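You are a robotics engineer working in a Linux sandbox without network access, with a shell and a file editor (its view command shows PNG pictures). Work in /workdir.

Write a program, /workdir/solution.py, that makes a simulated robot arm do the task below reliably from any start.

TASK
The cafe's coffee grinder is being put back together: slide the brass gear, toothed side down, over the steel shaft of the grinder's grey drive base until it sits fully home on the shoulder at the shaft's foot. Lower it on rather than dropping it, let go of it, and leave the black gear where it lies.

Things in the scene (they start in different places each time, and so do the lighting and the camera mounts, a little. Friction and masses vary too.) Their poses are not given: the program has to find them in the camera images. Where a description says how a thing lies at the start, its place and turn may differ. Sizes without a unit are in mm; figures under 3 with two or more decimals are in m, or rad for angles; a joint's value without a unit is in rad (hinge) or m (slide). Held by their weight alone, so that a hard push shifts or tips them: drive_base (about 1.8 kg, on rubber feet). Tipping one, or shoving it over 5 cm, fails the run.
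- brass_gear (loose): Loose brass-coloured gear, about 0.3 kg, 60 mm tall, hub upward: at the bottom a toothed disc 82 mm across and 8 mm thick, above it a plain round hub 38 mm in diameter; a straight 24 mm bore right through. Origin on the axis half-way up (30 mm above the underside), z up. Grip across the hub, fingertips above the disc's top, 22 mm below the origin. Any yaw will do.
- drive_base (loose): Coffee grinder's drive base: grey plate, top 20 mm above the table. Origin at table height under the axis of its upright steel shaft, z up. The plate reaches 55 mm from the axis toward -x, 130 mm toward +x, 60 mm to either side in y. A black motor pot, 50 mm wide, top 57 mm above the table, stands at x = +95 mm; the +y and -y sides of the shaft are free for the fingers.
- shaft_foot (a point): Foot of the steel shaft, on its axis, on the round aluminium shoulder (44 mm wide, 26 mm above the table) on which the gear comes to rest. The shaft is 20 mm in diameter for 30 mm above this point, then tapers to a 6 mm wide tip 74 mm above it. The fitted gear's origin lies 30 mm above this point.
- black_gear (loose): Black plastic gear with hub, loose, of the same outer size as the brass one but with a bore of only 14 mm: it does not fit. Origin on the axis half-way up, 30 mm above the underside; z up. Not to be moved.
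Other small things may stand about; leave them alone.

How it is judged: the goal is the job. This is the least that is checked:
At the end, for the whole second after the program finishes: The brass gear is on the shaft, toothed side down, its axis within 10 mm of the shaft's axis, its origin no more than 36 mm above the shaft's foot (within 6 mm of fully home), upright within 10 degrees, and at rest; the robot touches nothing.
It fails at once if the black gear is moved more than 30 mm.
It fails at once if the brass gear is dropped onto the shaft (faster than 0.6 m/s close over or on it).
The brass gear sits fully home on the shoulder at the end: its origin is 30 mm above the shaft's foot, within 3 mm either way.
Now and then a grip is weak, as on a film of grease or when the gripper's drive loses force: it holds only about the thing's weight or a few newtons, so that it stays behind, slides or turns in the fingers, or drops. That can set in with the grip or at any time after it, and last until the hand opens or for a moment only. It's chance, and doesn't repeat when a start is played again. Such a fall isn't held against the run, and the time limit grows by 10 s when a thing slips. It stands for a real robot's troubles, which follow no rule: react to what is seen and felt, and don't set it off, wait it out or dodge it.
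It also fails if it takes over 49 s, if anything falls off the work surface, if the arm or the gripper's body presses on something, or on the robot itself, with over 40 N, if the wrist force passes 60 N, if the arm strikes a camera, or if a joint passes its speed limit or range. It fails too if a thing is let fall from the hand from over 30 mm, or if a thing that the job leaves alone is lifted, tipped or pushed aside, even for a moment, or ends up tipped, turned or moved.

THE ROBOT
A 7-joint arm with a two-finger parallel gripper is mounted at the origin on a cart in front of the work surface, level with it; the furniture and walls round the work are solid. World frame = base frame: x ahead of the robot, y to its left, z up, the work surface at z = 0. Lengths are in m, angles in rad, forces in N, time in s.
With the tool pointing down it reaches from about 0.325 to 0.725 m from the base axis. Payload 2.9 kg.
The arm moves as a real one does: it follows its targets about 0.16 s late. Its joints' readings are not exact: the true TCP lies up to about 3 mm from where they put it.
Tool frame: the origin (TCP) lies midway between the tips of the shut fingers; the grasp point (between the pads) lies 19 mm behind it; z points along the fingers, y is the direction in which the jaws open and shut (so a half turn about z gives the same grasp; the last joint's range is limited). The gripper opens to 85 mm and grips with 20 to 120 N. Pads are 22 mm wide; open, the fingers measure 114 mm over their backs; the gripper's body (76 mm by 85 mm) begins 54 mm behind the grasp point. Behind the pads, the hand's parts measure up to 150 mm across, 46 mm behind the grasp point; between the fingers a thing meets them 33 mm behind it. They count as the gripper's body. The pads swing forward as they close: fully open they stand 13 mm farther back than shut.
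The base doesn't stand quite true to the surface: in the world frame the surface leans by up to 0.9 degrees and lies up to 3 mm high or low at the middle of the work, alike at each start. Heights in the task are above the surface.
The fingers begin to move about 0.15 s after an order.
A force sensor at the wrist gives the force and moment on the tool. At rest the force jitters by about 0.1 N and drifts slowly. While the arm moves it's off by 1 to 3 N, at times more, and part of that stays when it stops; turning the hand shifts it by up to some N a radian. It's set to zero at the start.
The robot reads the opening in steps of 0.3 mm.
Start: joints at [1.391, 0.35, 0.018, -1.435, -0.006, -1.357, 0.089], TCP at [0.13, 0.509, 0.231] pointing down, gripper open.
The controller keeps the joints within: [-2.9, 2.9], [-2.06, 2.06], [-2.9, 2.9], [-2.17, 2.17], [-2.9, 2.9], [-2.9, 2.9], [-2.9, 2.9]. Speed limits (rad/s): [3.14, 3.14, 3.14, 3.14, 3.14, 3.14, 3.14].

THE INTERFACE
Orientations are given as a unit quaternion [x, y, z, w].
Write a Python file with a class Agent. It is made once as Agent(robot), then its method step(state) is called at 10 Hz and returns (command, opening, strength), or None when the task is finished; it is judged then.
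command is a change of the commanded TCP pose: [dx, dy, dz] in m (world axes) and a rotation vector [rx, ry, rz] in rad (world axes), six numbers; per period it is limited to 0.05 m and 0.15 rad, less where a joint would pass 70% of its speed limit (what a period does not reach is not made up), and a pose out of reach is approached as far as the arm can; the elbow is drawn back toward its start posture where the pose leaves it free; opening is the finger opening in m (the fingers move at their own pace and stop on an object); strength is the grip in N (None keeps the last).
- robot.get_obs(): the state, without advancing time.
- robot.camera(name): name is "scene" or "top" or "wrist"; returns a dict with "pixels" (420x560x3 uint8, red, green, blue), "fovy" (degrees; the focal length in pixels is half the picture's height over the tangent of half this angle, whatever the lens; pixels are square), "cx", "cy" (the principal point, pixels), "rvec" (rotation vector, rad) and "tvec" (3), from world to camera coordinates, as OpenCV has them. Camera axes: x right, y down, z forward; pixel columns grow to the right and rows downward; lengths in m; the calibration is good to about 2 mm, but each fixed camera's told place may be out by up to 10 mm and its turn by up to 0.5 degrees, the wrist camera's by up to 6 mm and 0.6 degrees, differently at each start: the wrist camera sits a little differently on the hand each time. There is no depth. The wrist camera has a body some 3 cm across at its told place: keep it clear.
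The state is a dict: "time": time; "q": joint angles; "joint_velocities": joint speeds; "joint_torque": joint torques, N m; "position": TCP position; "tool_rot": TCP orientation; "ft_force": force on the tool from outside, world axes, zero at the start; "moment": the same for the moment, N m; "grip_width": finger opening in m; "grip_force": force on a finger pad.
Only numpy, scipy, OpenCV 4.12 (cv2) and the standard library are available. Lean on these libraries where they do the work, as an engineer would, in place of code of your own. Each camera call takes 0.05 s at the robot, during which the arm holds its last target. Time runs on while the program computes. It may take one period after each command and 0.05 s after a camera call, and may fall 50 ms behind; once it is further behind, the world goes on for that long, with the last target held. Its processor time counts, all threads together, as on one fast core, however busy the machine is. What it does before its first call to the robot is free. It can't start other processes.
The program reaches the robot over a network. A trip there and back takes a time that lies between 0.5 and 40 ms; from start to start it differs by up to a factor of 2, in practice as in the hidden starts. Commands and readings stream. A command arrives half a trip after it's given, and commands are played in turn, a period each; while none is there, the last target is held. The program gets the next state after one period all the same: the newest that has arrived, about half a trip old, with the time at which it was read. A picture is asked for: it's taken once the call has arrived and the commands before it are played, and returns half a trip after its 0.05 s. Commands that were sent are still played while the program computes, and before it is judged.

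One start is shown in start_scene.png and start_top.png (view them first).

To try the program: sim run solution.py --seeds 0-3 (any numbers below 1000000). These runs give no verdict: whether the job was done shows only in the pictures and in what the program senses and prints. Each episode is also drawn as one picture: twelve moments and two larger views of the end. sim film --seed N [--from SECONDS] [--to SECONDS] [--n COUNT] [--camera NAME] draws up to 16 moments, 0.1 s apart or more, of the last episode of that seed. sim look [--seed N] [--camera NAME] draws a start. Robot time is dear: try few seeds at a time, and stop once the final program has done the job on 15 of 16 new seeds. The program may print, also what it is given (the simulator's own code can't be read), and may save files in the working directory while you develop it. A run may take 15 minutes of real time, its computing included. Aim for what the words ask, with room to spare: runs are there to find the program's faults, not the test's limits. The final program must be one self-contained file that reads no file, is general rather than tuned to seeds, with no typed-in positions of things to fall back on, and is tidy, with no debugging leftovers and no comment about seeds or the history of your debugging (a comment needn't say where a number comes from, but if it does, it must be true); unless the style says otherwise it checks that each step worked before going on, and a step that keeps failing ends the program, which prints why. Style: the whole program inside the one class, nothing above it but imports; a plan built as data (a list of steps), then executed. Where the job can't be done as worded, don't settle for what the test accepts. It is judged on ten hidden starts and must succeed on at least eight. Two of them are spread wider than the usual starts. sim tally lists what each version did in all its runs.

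View /workdir/start_scene.png

View /workdir/start_top.png

```bash
cd /workdir; ls -la; sim --help; sim run --help; sim look --help; sim film --help; nproc; python3 -c "import cv2,scipy,numpy;print(cv2.__version__,scipy.__version__,numpy.__version__)"
```

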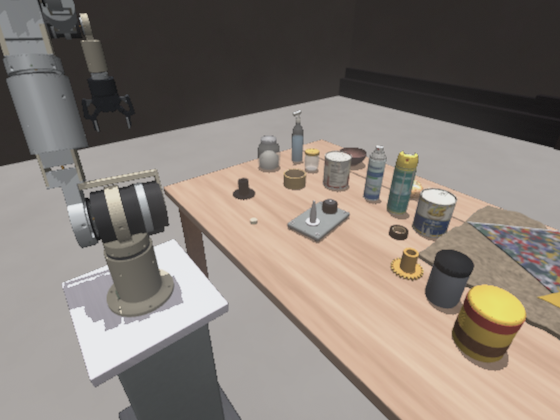

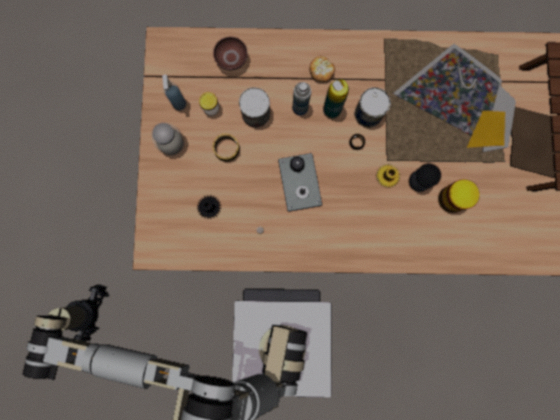

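```text
total 592
drwxr-xr-x  3 agent agent   4096 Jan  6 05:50 .
drwxr-xr-x 23 root  root    4096 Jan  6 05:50 ..
drwxr-xr-x  2 agent agent   4096 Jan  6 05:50 pics
-rw-r--r--  1 agent agent 248226 Jan  1  1970 start_scene.png
-rw-r--r--  1 agent agent 340629 Jan  1  1970 start_top.png
usage: sim [-h] {run,look,film,tally} ...

positional arguments:
  {run,look,film,tally}

options:
  -h, --help            show this help message and exit
usage: sim run [-h] [--seeds SEEDS] [--film] program

positional arguments:
  program

options:
  -h, --help     show this help message and exit
  --seeds SEEDS
  --film
usage: sim look [-h] [--seed SEED] [--camera CAMERA]

options:
  -h, --help       show this help message and exit
  --seed SEED
  --camera CAMERA
usage: sim film [-h] [--seed SEED] [--from START] [--to STOP] [--n N]
                [--camera CAMERA]

options:
  -h, --help       show this help message and exit
  --seed SEED
  --from START
  --to STOP
  --n N
  --camera CAMERA
4
4.12.0 1.16.1 2.3.5
```

```bash
cd /workdir; for s in 0 1 2 3 4 5; do sim look --seed $s --camera top; done; sim look --seed 0 --camera wrist;  sim look --seed 1; ls pics; sim tally
```

```text
picture: /workdir/pics/look_1.png
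picture: /workdir/pics/look_2.png
picture: /workdir/pics/look_3.png
picture: /workdir/pics/look_4.png
picture: /workdir/pics/look_5.png
picture: /workdir/pics/look_6.png
picture: /workdir/pics/look_7.png
picture: /workdir/pics/look_8.png
look_1.png
look_2.png
look_3.png
look_4.png
look_5.png
look_6.png
look_7.png
look_8.png
no runs yet
```

```bash
cd /workdir; python3 -c "
import cv2,numpy as np
I=[cv2.imread(f'pics/look_{i}.png') for i in range(1,9)]
print([i.shape for i in I])
I=[cv2.resize(i,(560,420)) for i in I]
cv2.imwrite('m.png',np.vstack([np.hstack(I[0:3]),np.hstack(I[3:6]),np.hstack(I[6:8]+[I[0]*0])]))"
```

View /workdir/m.png

```text
[(420, 560, 3), (420, 560, 3), (420, 560, 3), (420, 560, 3), (420, 560, 3), (420, 560, 3), (420, 560, 3), (420, 560, 3)]
```

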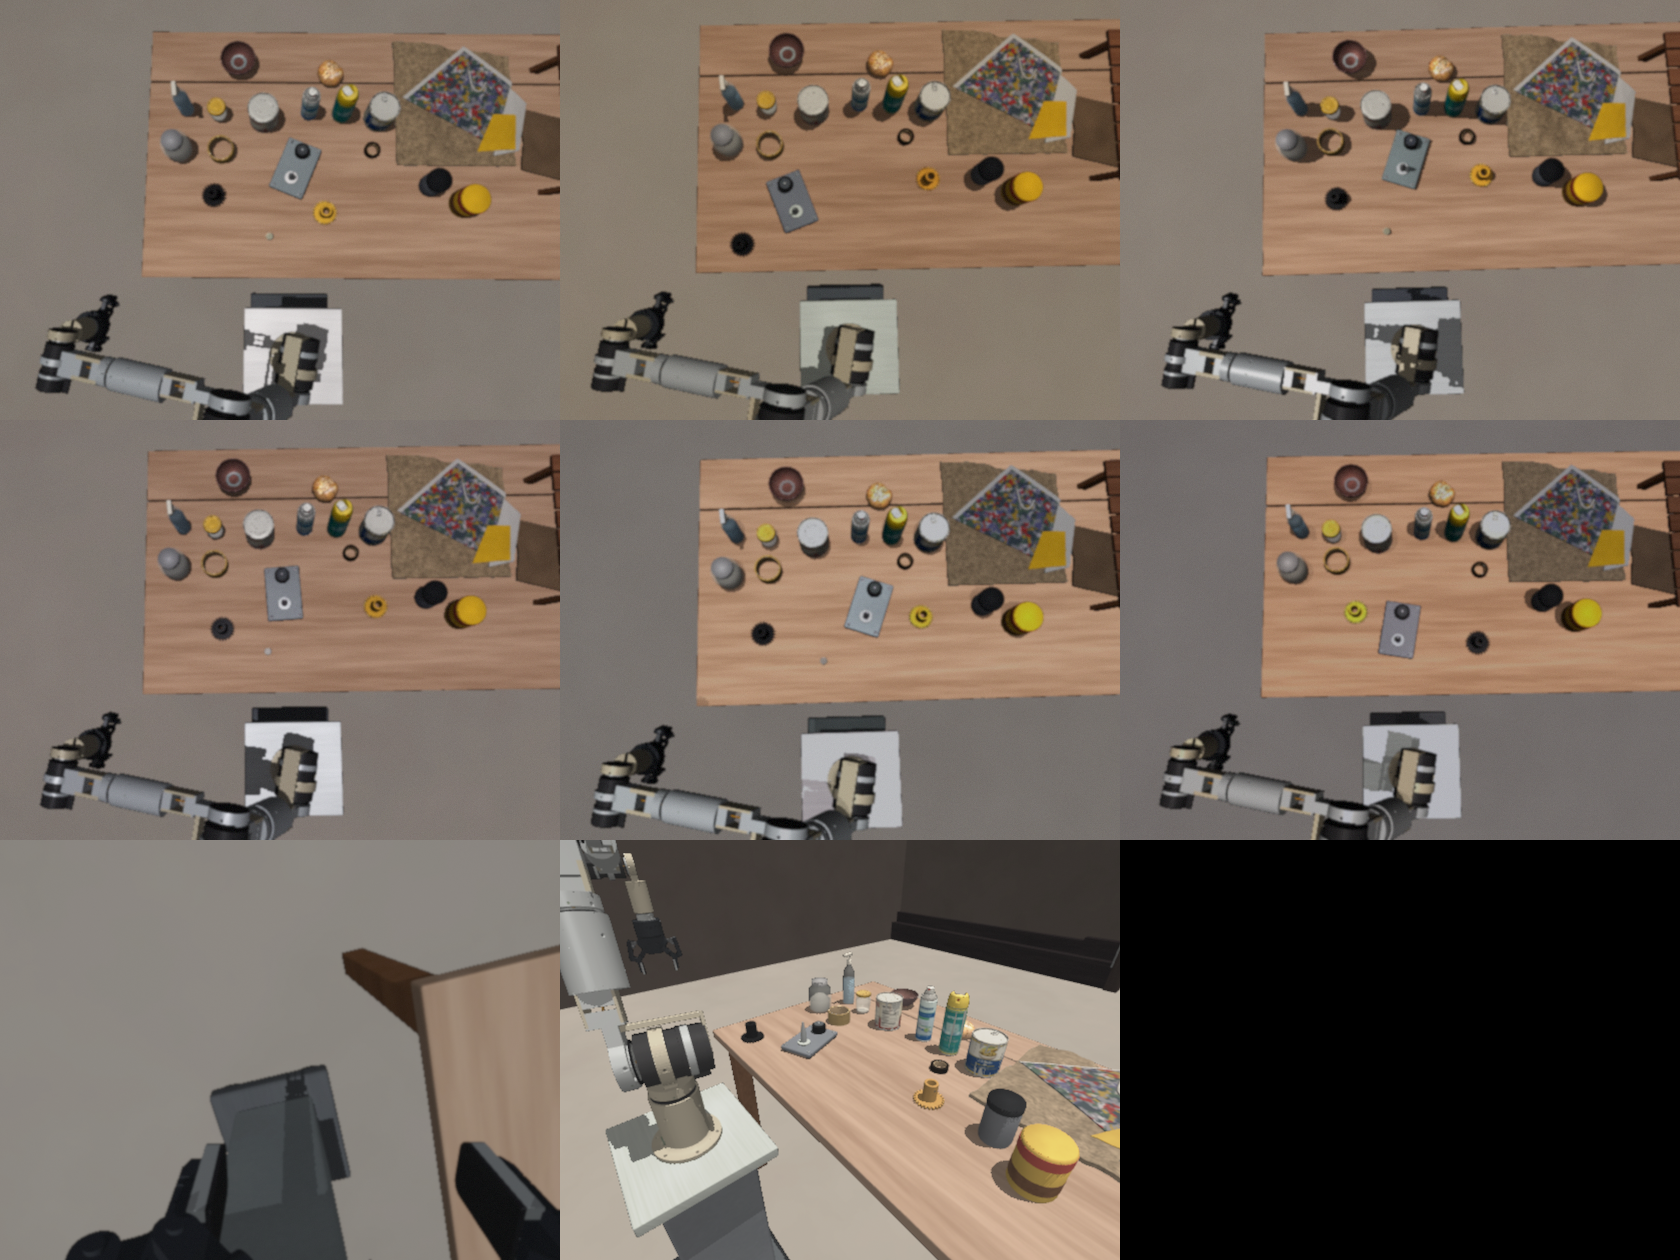

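```bash
cd /workdir; mkdir -p d; cat > probe0.py <<'E'
import numpy as np, pickle
from scipy.spatial.transform import Rotation as R
class Agent:
    def __init__(s, robot): s.r=robot
    def step(s, st):
        np.set_printoptions(precision=4,suppress=True)
        print(st)
        Rt=R.from_quat(st['tool_rot']).as_matrix(); print(Rt)
        out={}
        for n in ['scene','top','wrist']:
            c=s.r.camera(n); out[n]=c
            Rc=R.from_rotvec(np.ravel(c['rvec'])).as_matrix(); p=-Rc.T@np.ravel(c['tvec'])
            print(n,{k:v for k,v in c.items() if k!='pixels'},p,'\n',Rc.T)
        print('in tool',Rt.T@(p-st['position']),'\n',Rt.T@Rc.T)
        pickle.dump((st,out),open('d/p0.pkl','wb'))
        return None
E
sim run probe0.py --seeds 0
```

```text
seed 0: ran (1.55 s)
  peaks (forces smoothed over 0.04 s; joint_speed as a share of its limit): {'wrist_N': 0.17, 'joint_speed': 0.0}
  printed:
    {'time': 0.0, 'q': array([ 1.3869,  0.3498,  0.0222, -1.4347, -0.006 , -1.3561,  0.0905]), 'joint_velocities': array([-0.0082, -0.0016,  0.0003,  0.0007,  0.0015,  0.0013, -0.    ]), 'joint_torque': array([  0.2016, -34.8529,  -1.351 ,  17.2733,  -2.0874,  -0.0475,
             0.015 ]), 'position': array([0.1303, 0.5092, 0.231 ]), 'tool_rot': array([ 0.7904,  0.6125, -0.0002, -0.001 ]), 'ft_force': array([0., 0., 0.]), 'moment': array([-0.0035, -0.0023, -0.0052]), 'grip_force': 0.0, 'grip_width': 0.085536}
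    [[ 0.2496  0.9684 -0.0015]
     [ 0.9684 -0.2496  0.0013]
     [ 0.0009 -0.0018 -1.    ]]
    scene {'fovy': 66.08614389385681, 'cx': 278.0584348719848, 'cy': 205.98663161182586, 'rvec': array([ 2.0008, -0.7351,  0.3907]), 'tvec': array([-0.344 ,  0.2084,  0.7896])} [-0.0913 -0.6677  0.5753] 
     [[ 0.7696 -0.3399  0.5406]
     [-0.6382 -0.3819  0.6685]
     [-0.0207 -0.8595 -0.5108]]
    top {'fovy': 47.85416527208663, 'cx': 280.1716222921669, 'cy': 205.78031800306235, 'rvec': array([ 2.1508, -2.1501,  0.1633]), 'tvec': array([0.0434, 0.4883, 1.5311])} [0.264  0.0558 1.5849] 
     [[-0.0002 -0.9897  0.1433]
     [-1.     -0.0009 -0.0078]
     [ 0.0078 -0.1433 -0.9897]]
    wrist {'fovy': 55.09914788944049, 'cx': 277.2433723321262, 'cy': 211.76983135300543, 'rvec': array([-2.7876,  0.354 ,  0.06  ]), 'tvec': array([0.0221, 0.4527, 0.5532])} [0.1309 0.5951 0.3744] 
     [[ 0.9683 -0.2361 -0.0821]
     [-0.25   -0.9149 -0.3171]
     [-0.0002  0.3276 -0.9448]]
    in tool [ 0.0835 -0.0212 -0.1433] 
     [[-0.0004 -0.9445 -0.3284]
     [ 1.     -0.0009  0.0014]
     [-0.0016 -0.3284  0.9445]]
1 run
```

```bash
cd /workdir; for i in 0 1 2 3 4 5; do cp pics/look_$((i+1)).png d/top_$i.png; done; for s in $(seq 6 29); do f=$(sim look --seed $s --camera top | awk '{print $2}'); cp $f d/top_$s.png; done; python3 -c "
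import cv2,numpy as np
I=[cv2.imread(f'd/top_{i}.png')[70:290,125:505] for i in range(6,30)]
cv2.imwrite('m.png',np.vstack([np.hstack(I[k:k+4]) for k in range(0,24,4)]))"; sim tally
```

View /workdir/m.png

```text
version 1, probe0.py: 1 runs, on seeds 0; peak wrist force 0 N, highest fall 0 mm, largest shift of a thing to be left alone 0 mm
The program as it stands hasn't run.
```

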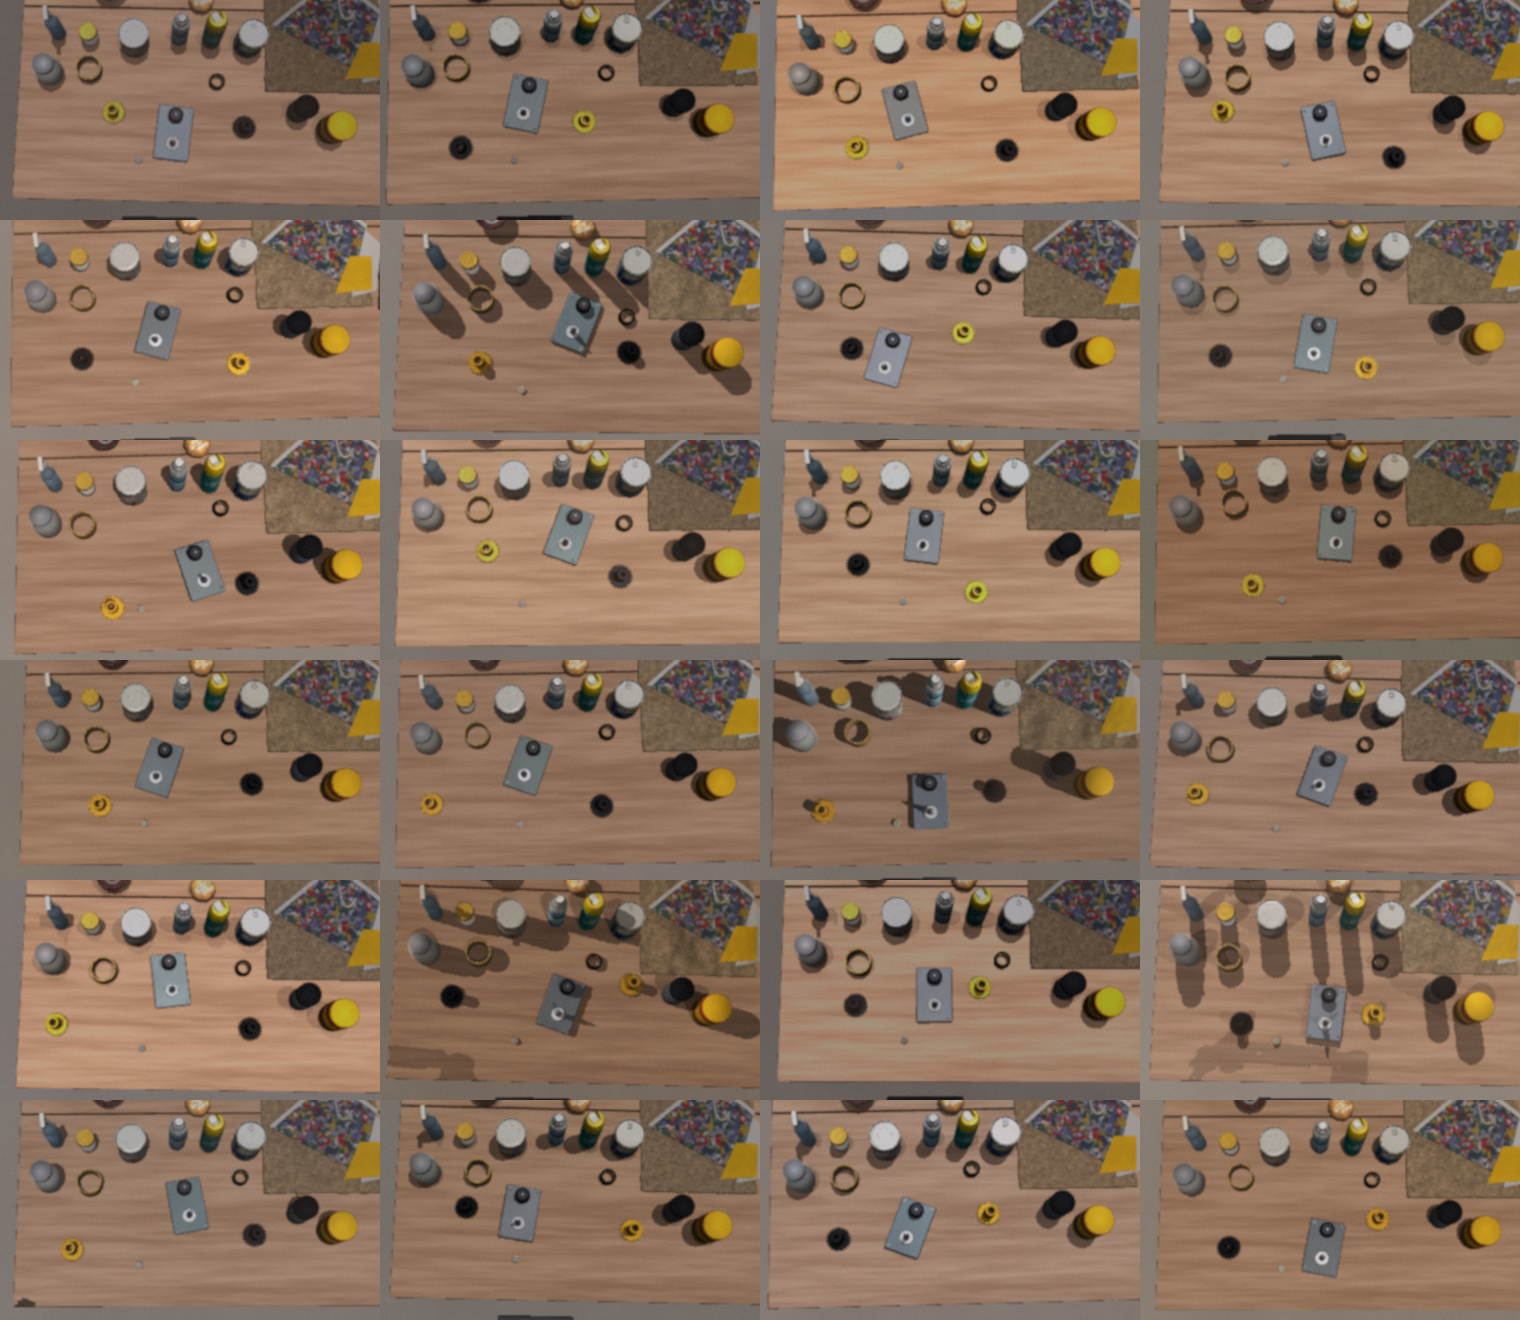

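```bash
cd /workdir; cat > top.py <<'E'
import cv2,numpy as np,pickle,time
from scipy.spatial.transform import Rotation as R
def project(c,P):
    Rc=R.from_rotvec(np.ravel(c['rvec'])).as_matrix()
    q=P@Rc.T+np.ravel(c['tvec']); f=210/np.tan(np.radians(c['fovy'])/2)
    return q[...,:2]/q[...,2:]*f+[c['cx'],c['cy']]
CELL=.003
def plan(c,z):
    X,Y=np.meshgrid(np.arange(.15,.9,CELL),np.arange(-.8,.8,CELL),indexing='ij')
    uv=project(c,np.dstack([X,Y,0*X+z])).astype(np.float32)
    return cv2.remap(c['pixels'],uv,None,cv2.INTER_LINEAR,borderMode=cv2.BORDER_REPLICATE).astype(np.float32),X,Y
def mean(im,m): return cv2.filter2D(im,-1,(m/m.sum()).astype(np.float32))
def find(c):
    im,X,Y=plan(c,.02)
    r,g,b=im.transpose(2,0,1)
    reach=(np.hypot(X,Y)>.28)&(np.hypot(X,Y)<.76)
    yel=np.clip(((g-b)/(g+15)-.3)/.25,0,1)
    a=np.arange(-50,51)*CELL; U,V=np.meshgrid(a,a,indexing='ij'); D=np.hypot(U,V)
    lum=im.mean(2)
    s=mean(yel,(D>.02)&(D<.037))-mean(yel,(D>.048)&(D<.06))
    s[~reach]=-1
    i=np.unravel_index(s.argmax(),s.shape); gear=(X[i],Y[i],s[i])
    s[np.hypot(X-X[i],Y-Y[i])<.06]=-1; g2=s.max()
    grey=np.clip(((b+3)/(r+3)-.72)/.15,0,1).astype(np.float32)
    L=np.log(lum+10)
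    best=[]
    sh=mean(L,(D>.011)&(D<.02))-mean(L,(D>.026)&(D<.04))
    for yaw in np.radians(np.arange(-180,180,10)):
        x=U*np.cos(yaw)+V*np.sin(yaw); y=-U*np.sin(yaw)+V*np.cos(yaw)
        e=np.maximum(abs(x-.0375)-.0925,abs(y)-.06)
        k=(e<-.003)/(e<-.003).sum()-((e>.003)&(e<.018))/((e>.003)&(e<.018)).sum()
        s=cv2.filter2D(grey,-1,k.astype(np.float32))+np.clip(sh,-1,.6)
        s[~reach]=-1
        i=np.unravel_index(s.argmax(),s.shape); best.append((s[i],X[i],Y[i],yaw,sh[i]))
    best.sort(reverse=True)
    b=best[0]; b2=next(q for q in best if np.hypot(q[1]-b[1],q[2]-b[2])>.03)
    return gear,g2,b,b2[0]
if __name__=='__main__':
    c=pickle.load(open('d/p0.pkl','rb'))[1]['top']; out=[]
    for i in range(30):
        c['pixels']=cv2.imread(f'd/top_{i}.png')[...,::-1].copy()
        t=time.process_time(); g,g2,b,b2=find(c)
        print(i,np.round(g,3),round(g2,2),np.round(b,3),round(b2,2),round(time.process_time()-t,2))
        im=cv2.resize(c['pixels'][...,::-1],None,fx=1,fy=1)
        for p in ([g[0],g[1],.02],[b[1],b[2],.02],[b[1]+.095*np.cos(b[3]),b[2]+.095*np.sin(b[3]),.05]):
            cv2.circle(im,tuple(np.round(project(c,np.array(p))).astype(int)),2,(0,0,255),-1)
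        out.append(im[120:270,150:450])
    cv2.imwrite('m.png',np.vstack([np.hstack(out[k:k+5]) for k in range(0,30,5)]))
E
python3 top.py
```

View /workdir/m.png

```text
0 [ 0.468 -0.104  0.94 ] 0.55 [ 1.246  0.588  0.007 -0.349  0.267] 0.89 0.41
1 [ 0.585 -0.251  0.962] 0.4 [1.306 0.474 0.193 0.349 0.31 ] 0.86 0.36
2 [ 0.597 -0.23   0.949] 0.45 [ 1.086  0.618  0.037 -0.349  0.102] 0.94 0.35
3 [ 0.558 -0.275  0.908] 0.37 [1.229 0.567 0.031 0.    0.287] 0.94 0.38
4 [ 0.522 -0.227  0.957] 0.53 [ 1.088  0.525 -0.041 -0.349  0.111] 0.93 0.38
5 [0.537 0.193 0.927] 0.52 [ 1.224  0.444  0.052 -0.175  0.237] 0.86 0.38
6 [0.573 0.184 0.818] 0.4 [ 1.079  0.465 -0.011 -0.175  0.092] 0.82 0.37
7 [ 0.54  -0.119  0.961] 0.47 [ 1.22   0.567  0.085 -0.175  0.227] 0.94 0.36
8 [0.453 0.238 0.95 ] 0.56 [1.206 0.546 0.07  0.175 0.275] 0.9 0.36
9 [0.576 0.289 0.931] 0.52 [ 1.123  0.477 -0.056  0.175  0.134] 0.93 0.37
10 [ 0.465 -0.233  0.952] 0.53 [ 1.336  0.546  0.046 -0.349  0.401] 0.78 0.36
11 [0.471 0.229 0.914] 0.55 [ 1.244  0.573 -0.083 -0.349  0.268] 0.93 0.36
12 [ 0.57  -0.116  0.909] 0.53 [ 1.143  0.453  0.148 -0.349  0.165] 0.92 0.37
13 [ 0.453 -0.191  0.937] 0.09 [ 1.338  0.498 -0.017 -0.175  0.339] 0.8 0.37
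14 [0.384 0.184 0.941] 0.52 [ 1.199  0.477 -0.119  0.349  0.212] 0.87 0.37
15 [0.576 0.205 0.911] 0.22 [ 1.105  0.603 -0.056 -0.349  0.126] 0.84 0.36
16 [ 0.438 -0.158  0.951] 0.5 [ 1.093  0.597  0.019 -0.175  0.141] 0.92 0.37
17 [0.459 0.187 0.955] 0.12 [ 1.092  0.603 -0.095  0.     0.159] 0.83 0.36
18 [0.459 0.229 0.929] 0.52 [ 1.282  0.555  0.043 -0.349  0.289] 0.93 0.35
19 [0.465 0.388 0.85 ] 0.52 [ 1.391  0.564  0.082 -0.349  0.408] 0.87 0.36
20 [0.441 0.349 0.913] 0.33 [ 1.249  0.438 -0.005  0.     0.275] 0.98 0.36
21 [0.498 0.37  0.825] 0.72 [ 1.202  0.528 -0.035 -0.349  0.208] 0.85 0.37
22 [0.462 0.373 0.922] 0.57 [ 1.077  0.579 -0.011  0.175  0.11 ] 0.88 0.39
23 [ 0.597 -0.278  0.939] 0.57 [ 1.432  0.498 -0.029 -0.349  0.44 ] 0.87 0.38
24 [ 0.588 -0.173  0.932] 0.25 [ 1.123  0.528 -0.02   0.     0.124] 0.94 0.41
25 [ 0.495 -0.215  0.849] 0.43 [ 1.181  0.468 -0.053 -0.175  0.205] 0.79 0.36
26 [0.447 0.322 0.89 ] 0.43 [ 1.331  0.561 -0.071  0.175  0.337] 0.83 0.35
27 [ 0.513 -0.278  0.932] 0.49 [ 1.166  0.534  0.103 -0.175  0.168] 0.87 0.38
28 [ 0.567 -0.203  0.936] 0.5 [ 1.277  0.486  0.076 -0.349  0.286] 0.95 0.36
Traceback (most recent call last):
  File "/workdir/top.py", line 42, in <module>
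    t=time.process_time(); g,g2,b,b2=find(c)
                                     ~~~~^^^
  File "/workdir/top.py", line 36, in find
    b=best[0]; b2=next(q for q in best if np.hypot(q[1]-b[1],q[2]-b[2])>.03)
                  ~~~~^^^^^^^^^^^^^^^^^^^^^^^^^^^^^^^^^^^^^^^^^^^^^^^^^^^^^^
StopIteration
```

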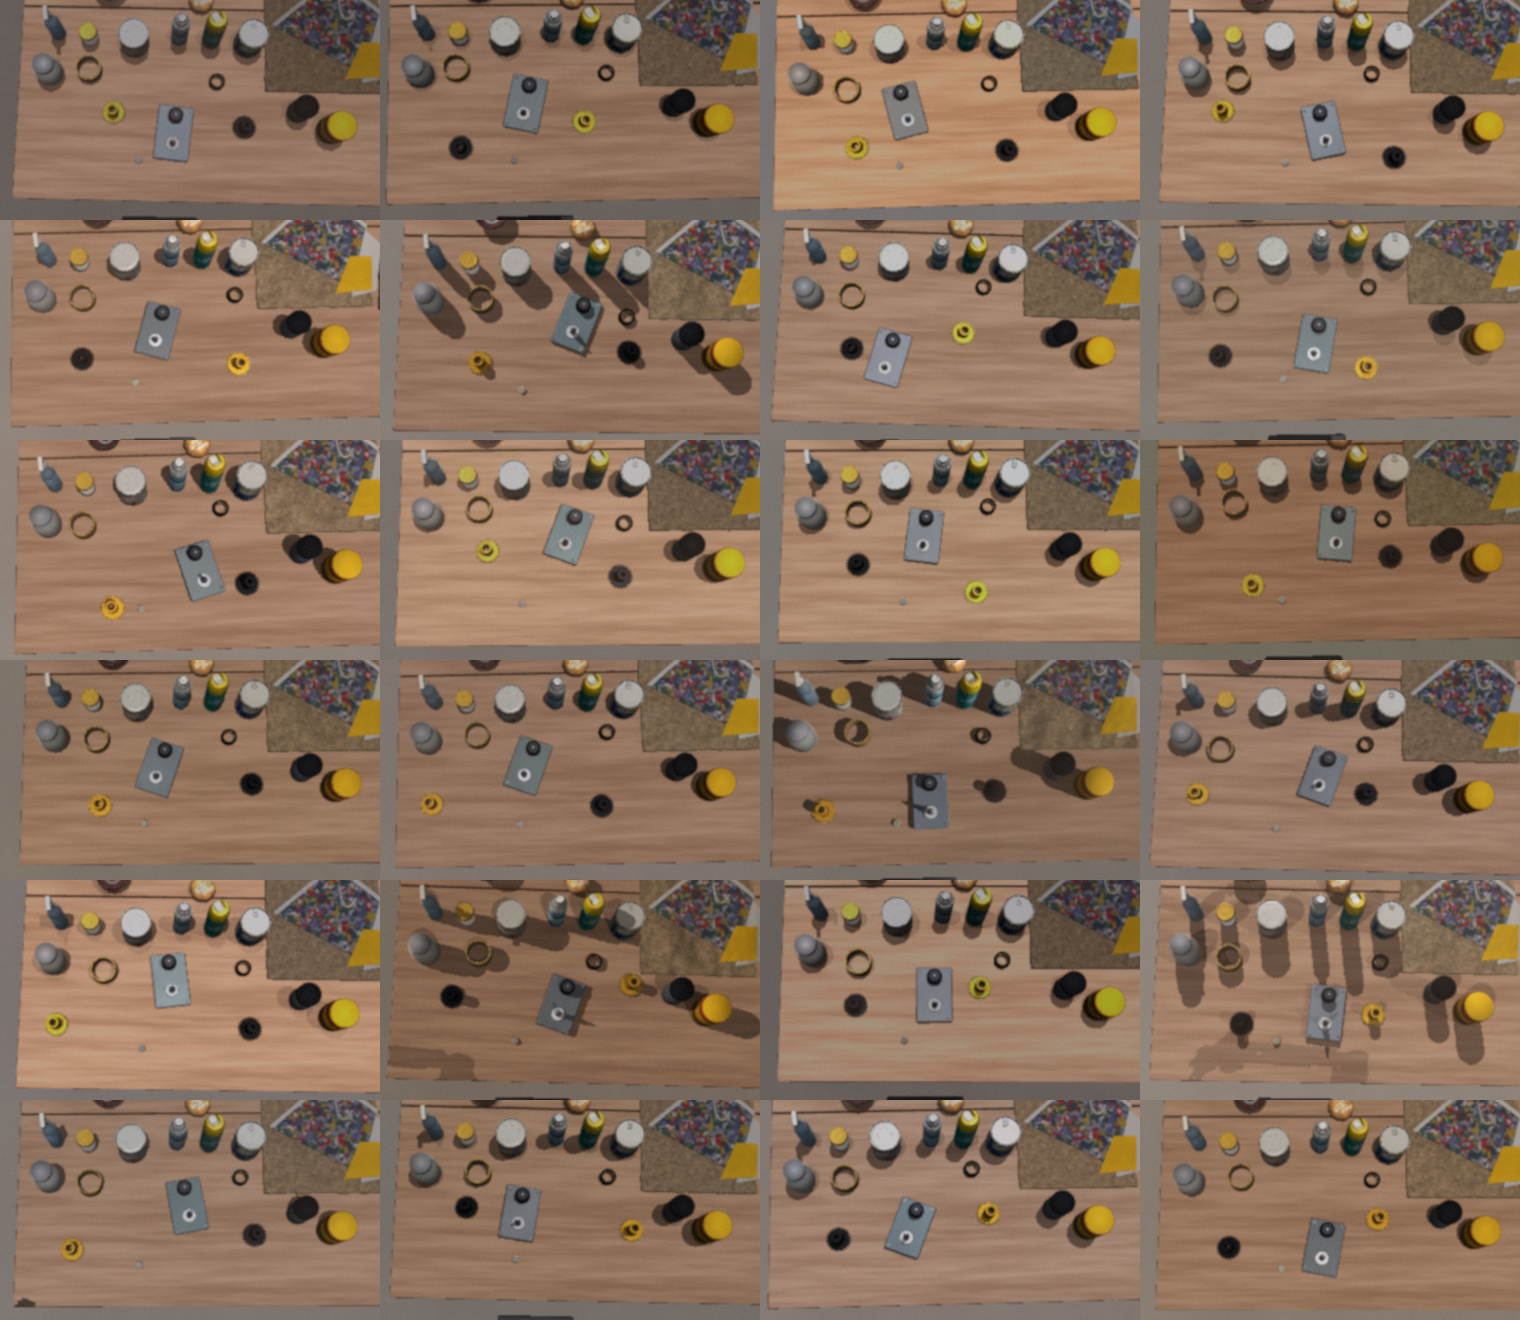

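```bash
cd /workdir; sed -i 's/b2=next(q for q in best if np.hypot(q\[1\]-b\[1\],q\[2\]-b\[2\])>.03)/b2=best[-1]/' top.py
sed '/^if __name__/,$d' top.py > probe1.py; cat >> probe1.py <<'E'
class Agent:
    def __init__(s, robot): s.r=robot; s.g=s.run(); s.op=.085; s.log=[]; s.tr=[]
    def step(s, st):
        s.st=st; s.tr.append(st)
        c=next(s.g,None)
        return None if c is None else (c,s.op,60)
    def move(s,p,yaw,v=.35):
        Rg=R.from_euler('z',yaw)*R.from_euler('x',np.pi)
        d=np.r_[np.array(p)-s.p,(Rg*s.R.inv()).as_rotvec()]
        n=int(max(np.linalg.norm(d[:3])/v*15,np.linalg.norm(d[3:])/1.0*15,4))+1
        t=np.linspace(0,1,n+1); w=np.diff(t*t*(3-2*t))
        for k in w: yield d*k
        s.p=np.array(p); s.R=Rg
        for k in range(6):
            yield np.zeros(6)
        print(round(s.st['time'],1),np.round((s.st['position']-p)*1000,1),np.round((Rg*R.from_quat(s.st['tool_rot']).inv()).as_rotvec(),4),np.round(s.st['ft_force'],1),np.round(s.st['q'],2))
    def shot(s,tag): s.log.append((tag,s.st,s.r.camera('wrist')))
    def run(s):
        s.p=s.st['position'].copy(); s.R=R.from_quat(s.st['tool_rot'])
        c=s.r.camera('top'); s.log.append(('top',s.st,c))
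        g,_,b,_=find(c); print(g,b)
        for tag,o in (('base',b[1:3]),('gear',g[:2])):
            for dx,z,yaw in ((-.04,.2,0),(-.04,.14,0),(0,.14,0),(-.04,.14,1.2)):
                yield from s.move([o[0]+dx*np.cos(yaw),o[1]+dx*np.sin(yaw),z],yaw); s.shot(tag)
        pickle.dump((s.log,s.tr),open('d/p1_%d.pkl'%int(g[0]*1000),'wb'))
E
sim run probe1.py --seeds 11; sim run probe1.py --seeds 17; ls d/*.pkl
python3 -c "
import cv2,numpy as np,pickle,glob
rows=[]
for f in sorted(glob.glob('d/p1_*')):
    L=pickle.load(open(f,'rb'))[0]; I=[l[2]['pixels'][...,::-1] for l in L[1:]]
    rows+=[np.hstack(I[:4]),np.hstack(I[4:])]
cv2.imwrite('m.png',np.vstack(rows))"
```

View /workdir/m.png

```text
seed 11: ran (18.12 s, 0.38 s of it while the program computed)
  peaks (forces smoothed over 0.04 s; joint_speed as a share of its limit): {'wrist_N': 1.27, 'joint_speed': 0.49}
  printed:
    (np.float64(0.4620000000000003), np.float64(0.21700000000000075), np.float32(0.90695226)) (np.float32(1.2436708), np.float64(0.5670000000000004), np.float64(-0.09199999999999942), np.float64(-0.3490658503988659), np.float32(0.2578087))
    4.2 [ 1.4 -0.3 -0.5] [ 0.0024 -0.0025 -0.0024] [-0.4 -0.1  0.1] [ 0.11  0.47 -0.3  -1.39  0.14 -1.31 -0.19]
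    5.3 [-0.2 -0.7 -1. ] [ 0.002  -0.0034 -0.0014] [-0.3  0.1  0.1] [ 0.05  0.49 -0.2  -1.51  0.1  -1.16 -0.17]
    6.5 [ 0.4 -0.7 -0.2] [ 0.0019 -0.0011 -0.0014] [-0.4  0.1  0.2] [-0.02  0.55 -0.1  -1.39  0.05 -1.2  -0.12]
    9.1 [-0.9 -1.2  0.2] [ 0.0028 -0.     -0.0023] [-0.2 -0.4  0.1] [-0.24  0.49  0.12 -1.47 -0.06 -1.18 -1.31]
    11.7 [ 0.5 -1.4  1.3] [0.0005 0.0013 0.0026] [0.1 0.1 0.1] [ 0.55  0.25  0.02 -1.65 -0.01 -1.24  0.57]
    12.9 [ 0.1 -0.5  0.6] [ 0.0016 -0.0006 -0.0014] [-0.2  0.1 -0.1] [ 0.57  0.32 -0.01 -1.73  0.   -1.09  0.56]
    14.1 [ 0.3 -1.1  0.2] [ 0.0002 -0.0015  0.001 ] [-0.2  0.2  0.2] [ 0.53  0.39 -0.   -1.63  0.   -1.12  0.52]
    16.7 [-0.1 -1.2  0.2] [ 0.0028  0.0012 -0.0029] [-0.3 -0.   0.2] [ 0.4   0.31  0.09 -1.73 -0.03 -1.09 -0.7 ]
seed 11 drawn, picture: /workdir/pics/film_2_11.png
1 run
seed 17: ran (18.0 s, 0.25 s of it while the program computed)
  peaks (forces smoothed over 0.04 s; joint_speed as a share of its limit): {'wrist_N': 1.28, 'joint_speed': 0.49}
  printed:
    (np.float64(0.42600000000000027), np.float64(0.18100000000000083), np.float32(0.9486701)) (np.float32(1.1113379), np.float64(0.5610000000000004), np.float64(-0.09799999999999942), np.float64(-0.17453292519943295), np.float32(0.16908884))
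    4.0 [ 1.4 -0.4 -0.5] [ 0.0024 -0.0026 -0.0023] [ 0.3 -0.2 -0.3] [ 0.11  0.46 -0.31 -1.4   0.14 -1.3  -0.21]
    5.2 [-0.2 -0.7 -1. ] [ 0.0019 -0.0036 -0.0014] [0.  0.1 0.3] [ 0.04  0.48 -0.2  -1.52  0.1  -1.15 -0.18]
    6.4 [ 0.4 -0.7 -0.2] [ 0.0019 -0.0013 -0.0015] [0.  0.  0.3] [-0.03  0.54 -0.11 -1.41  0.06 -1.2  -0.14]
    9.0 [-0.9 -1.3  0.2] [ 0.003   0.     -0.0022] [ 0.1  0.1 -0.2] [-0.25  0.48  0.12 -1.48 -0.06 -1.18 -1.32]
    11.6 [ 0.1 -1.7  0.8] [ 0.0003 -0.      0.004 ] [-0.1  0.  -0.1] [ 0.52  0.14  0.02 -1.78 -0.   -1.22  0.55]
    12.8 [-0.  -0.7  0.4] [ 0.0021 -0.0009 -0.0017] [0.1 0.  0.3] [ 0.56  0.21 -0.02 -1.87  0.   -1.06  0.54]
    14.0 [-0.2 -0.2  0.2] [ 0.0016 -0.0009 -0.0024] [-0.   0.2 -0.4] [ 0.52  0.29 -0.03 -1.77  0.01 -1.08  0.49]
    16.6 [ 0.1 -1.1  0.3] [ 0.0026  0.0013 -0.0027] [-0.   0.3  0.2] [ 0.41  0.22  0.03 -1.86 -0.01 -1.06 -0.76]
seed 17 drawn, picture: /workdir/pics/film_3_17.png
1 run
d/p0.pkl
d/p1_426.pkl
d/p1_462.pkl
```

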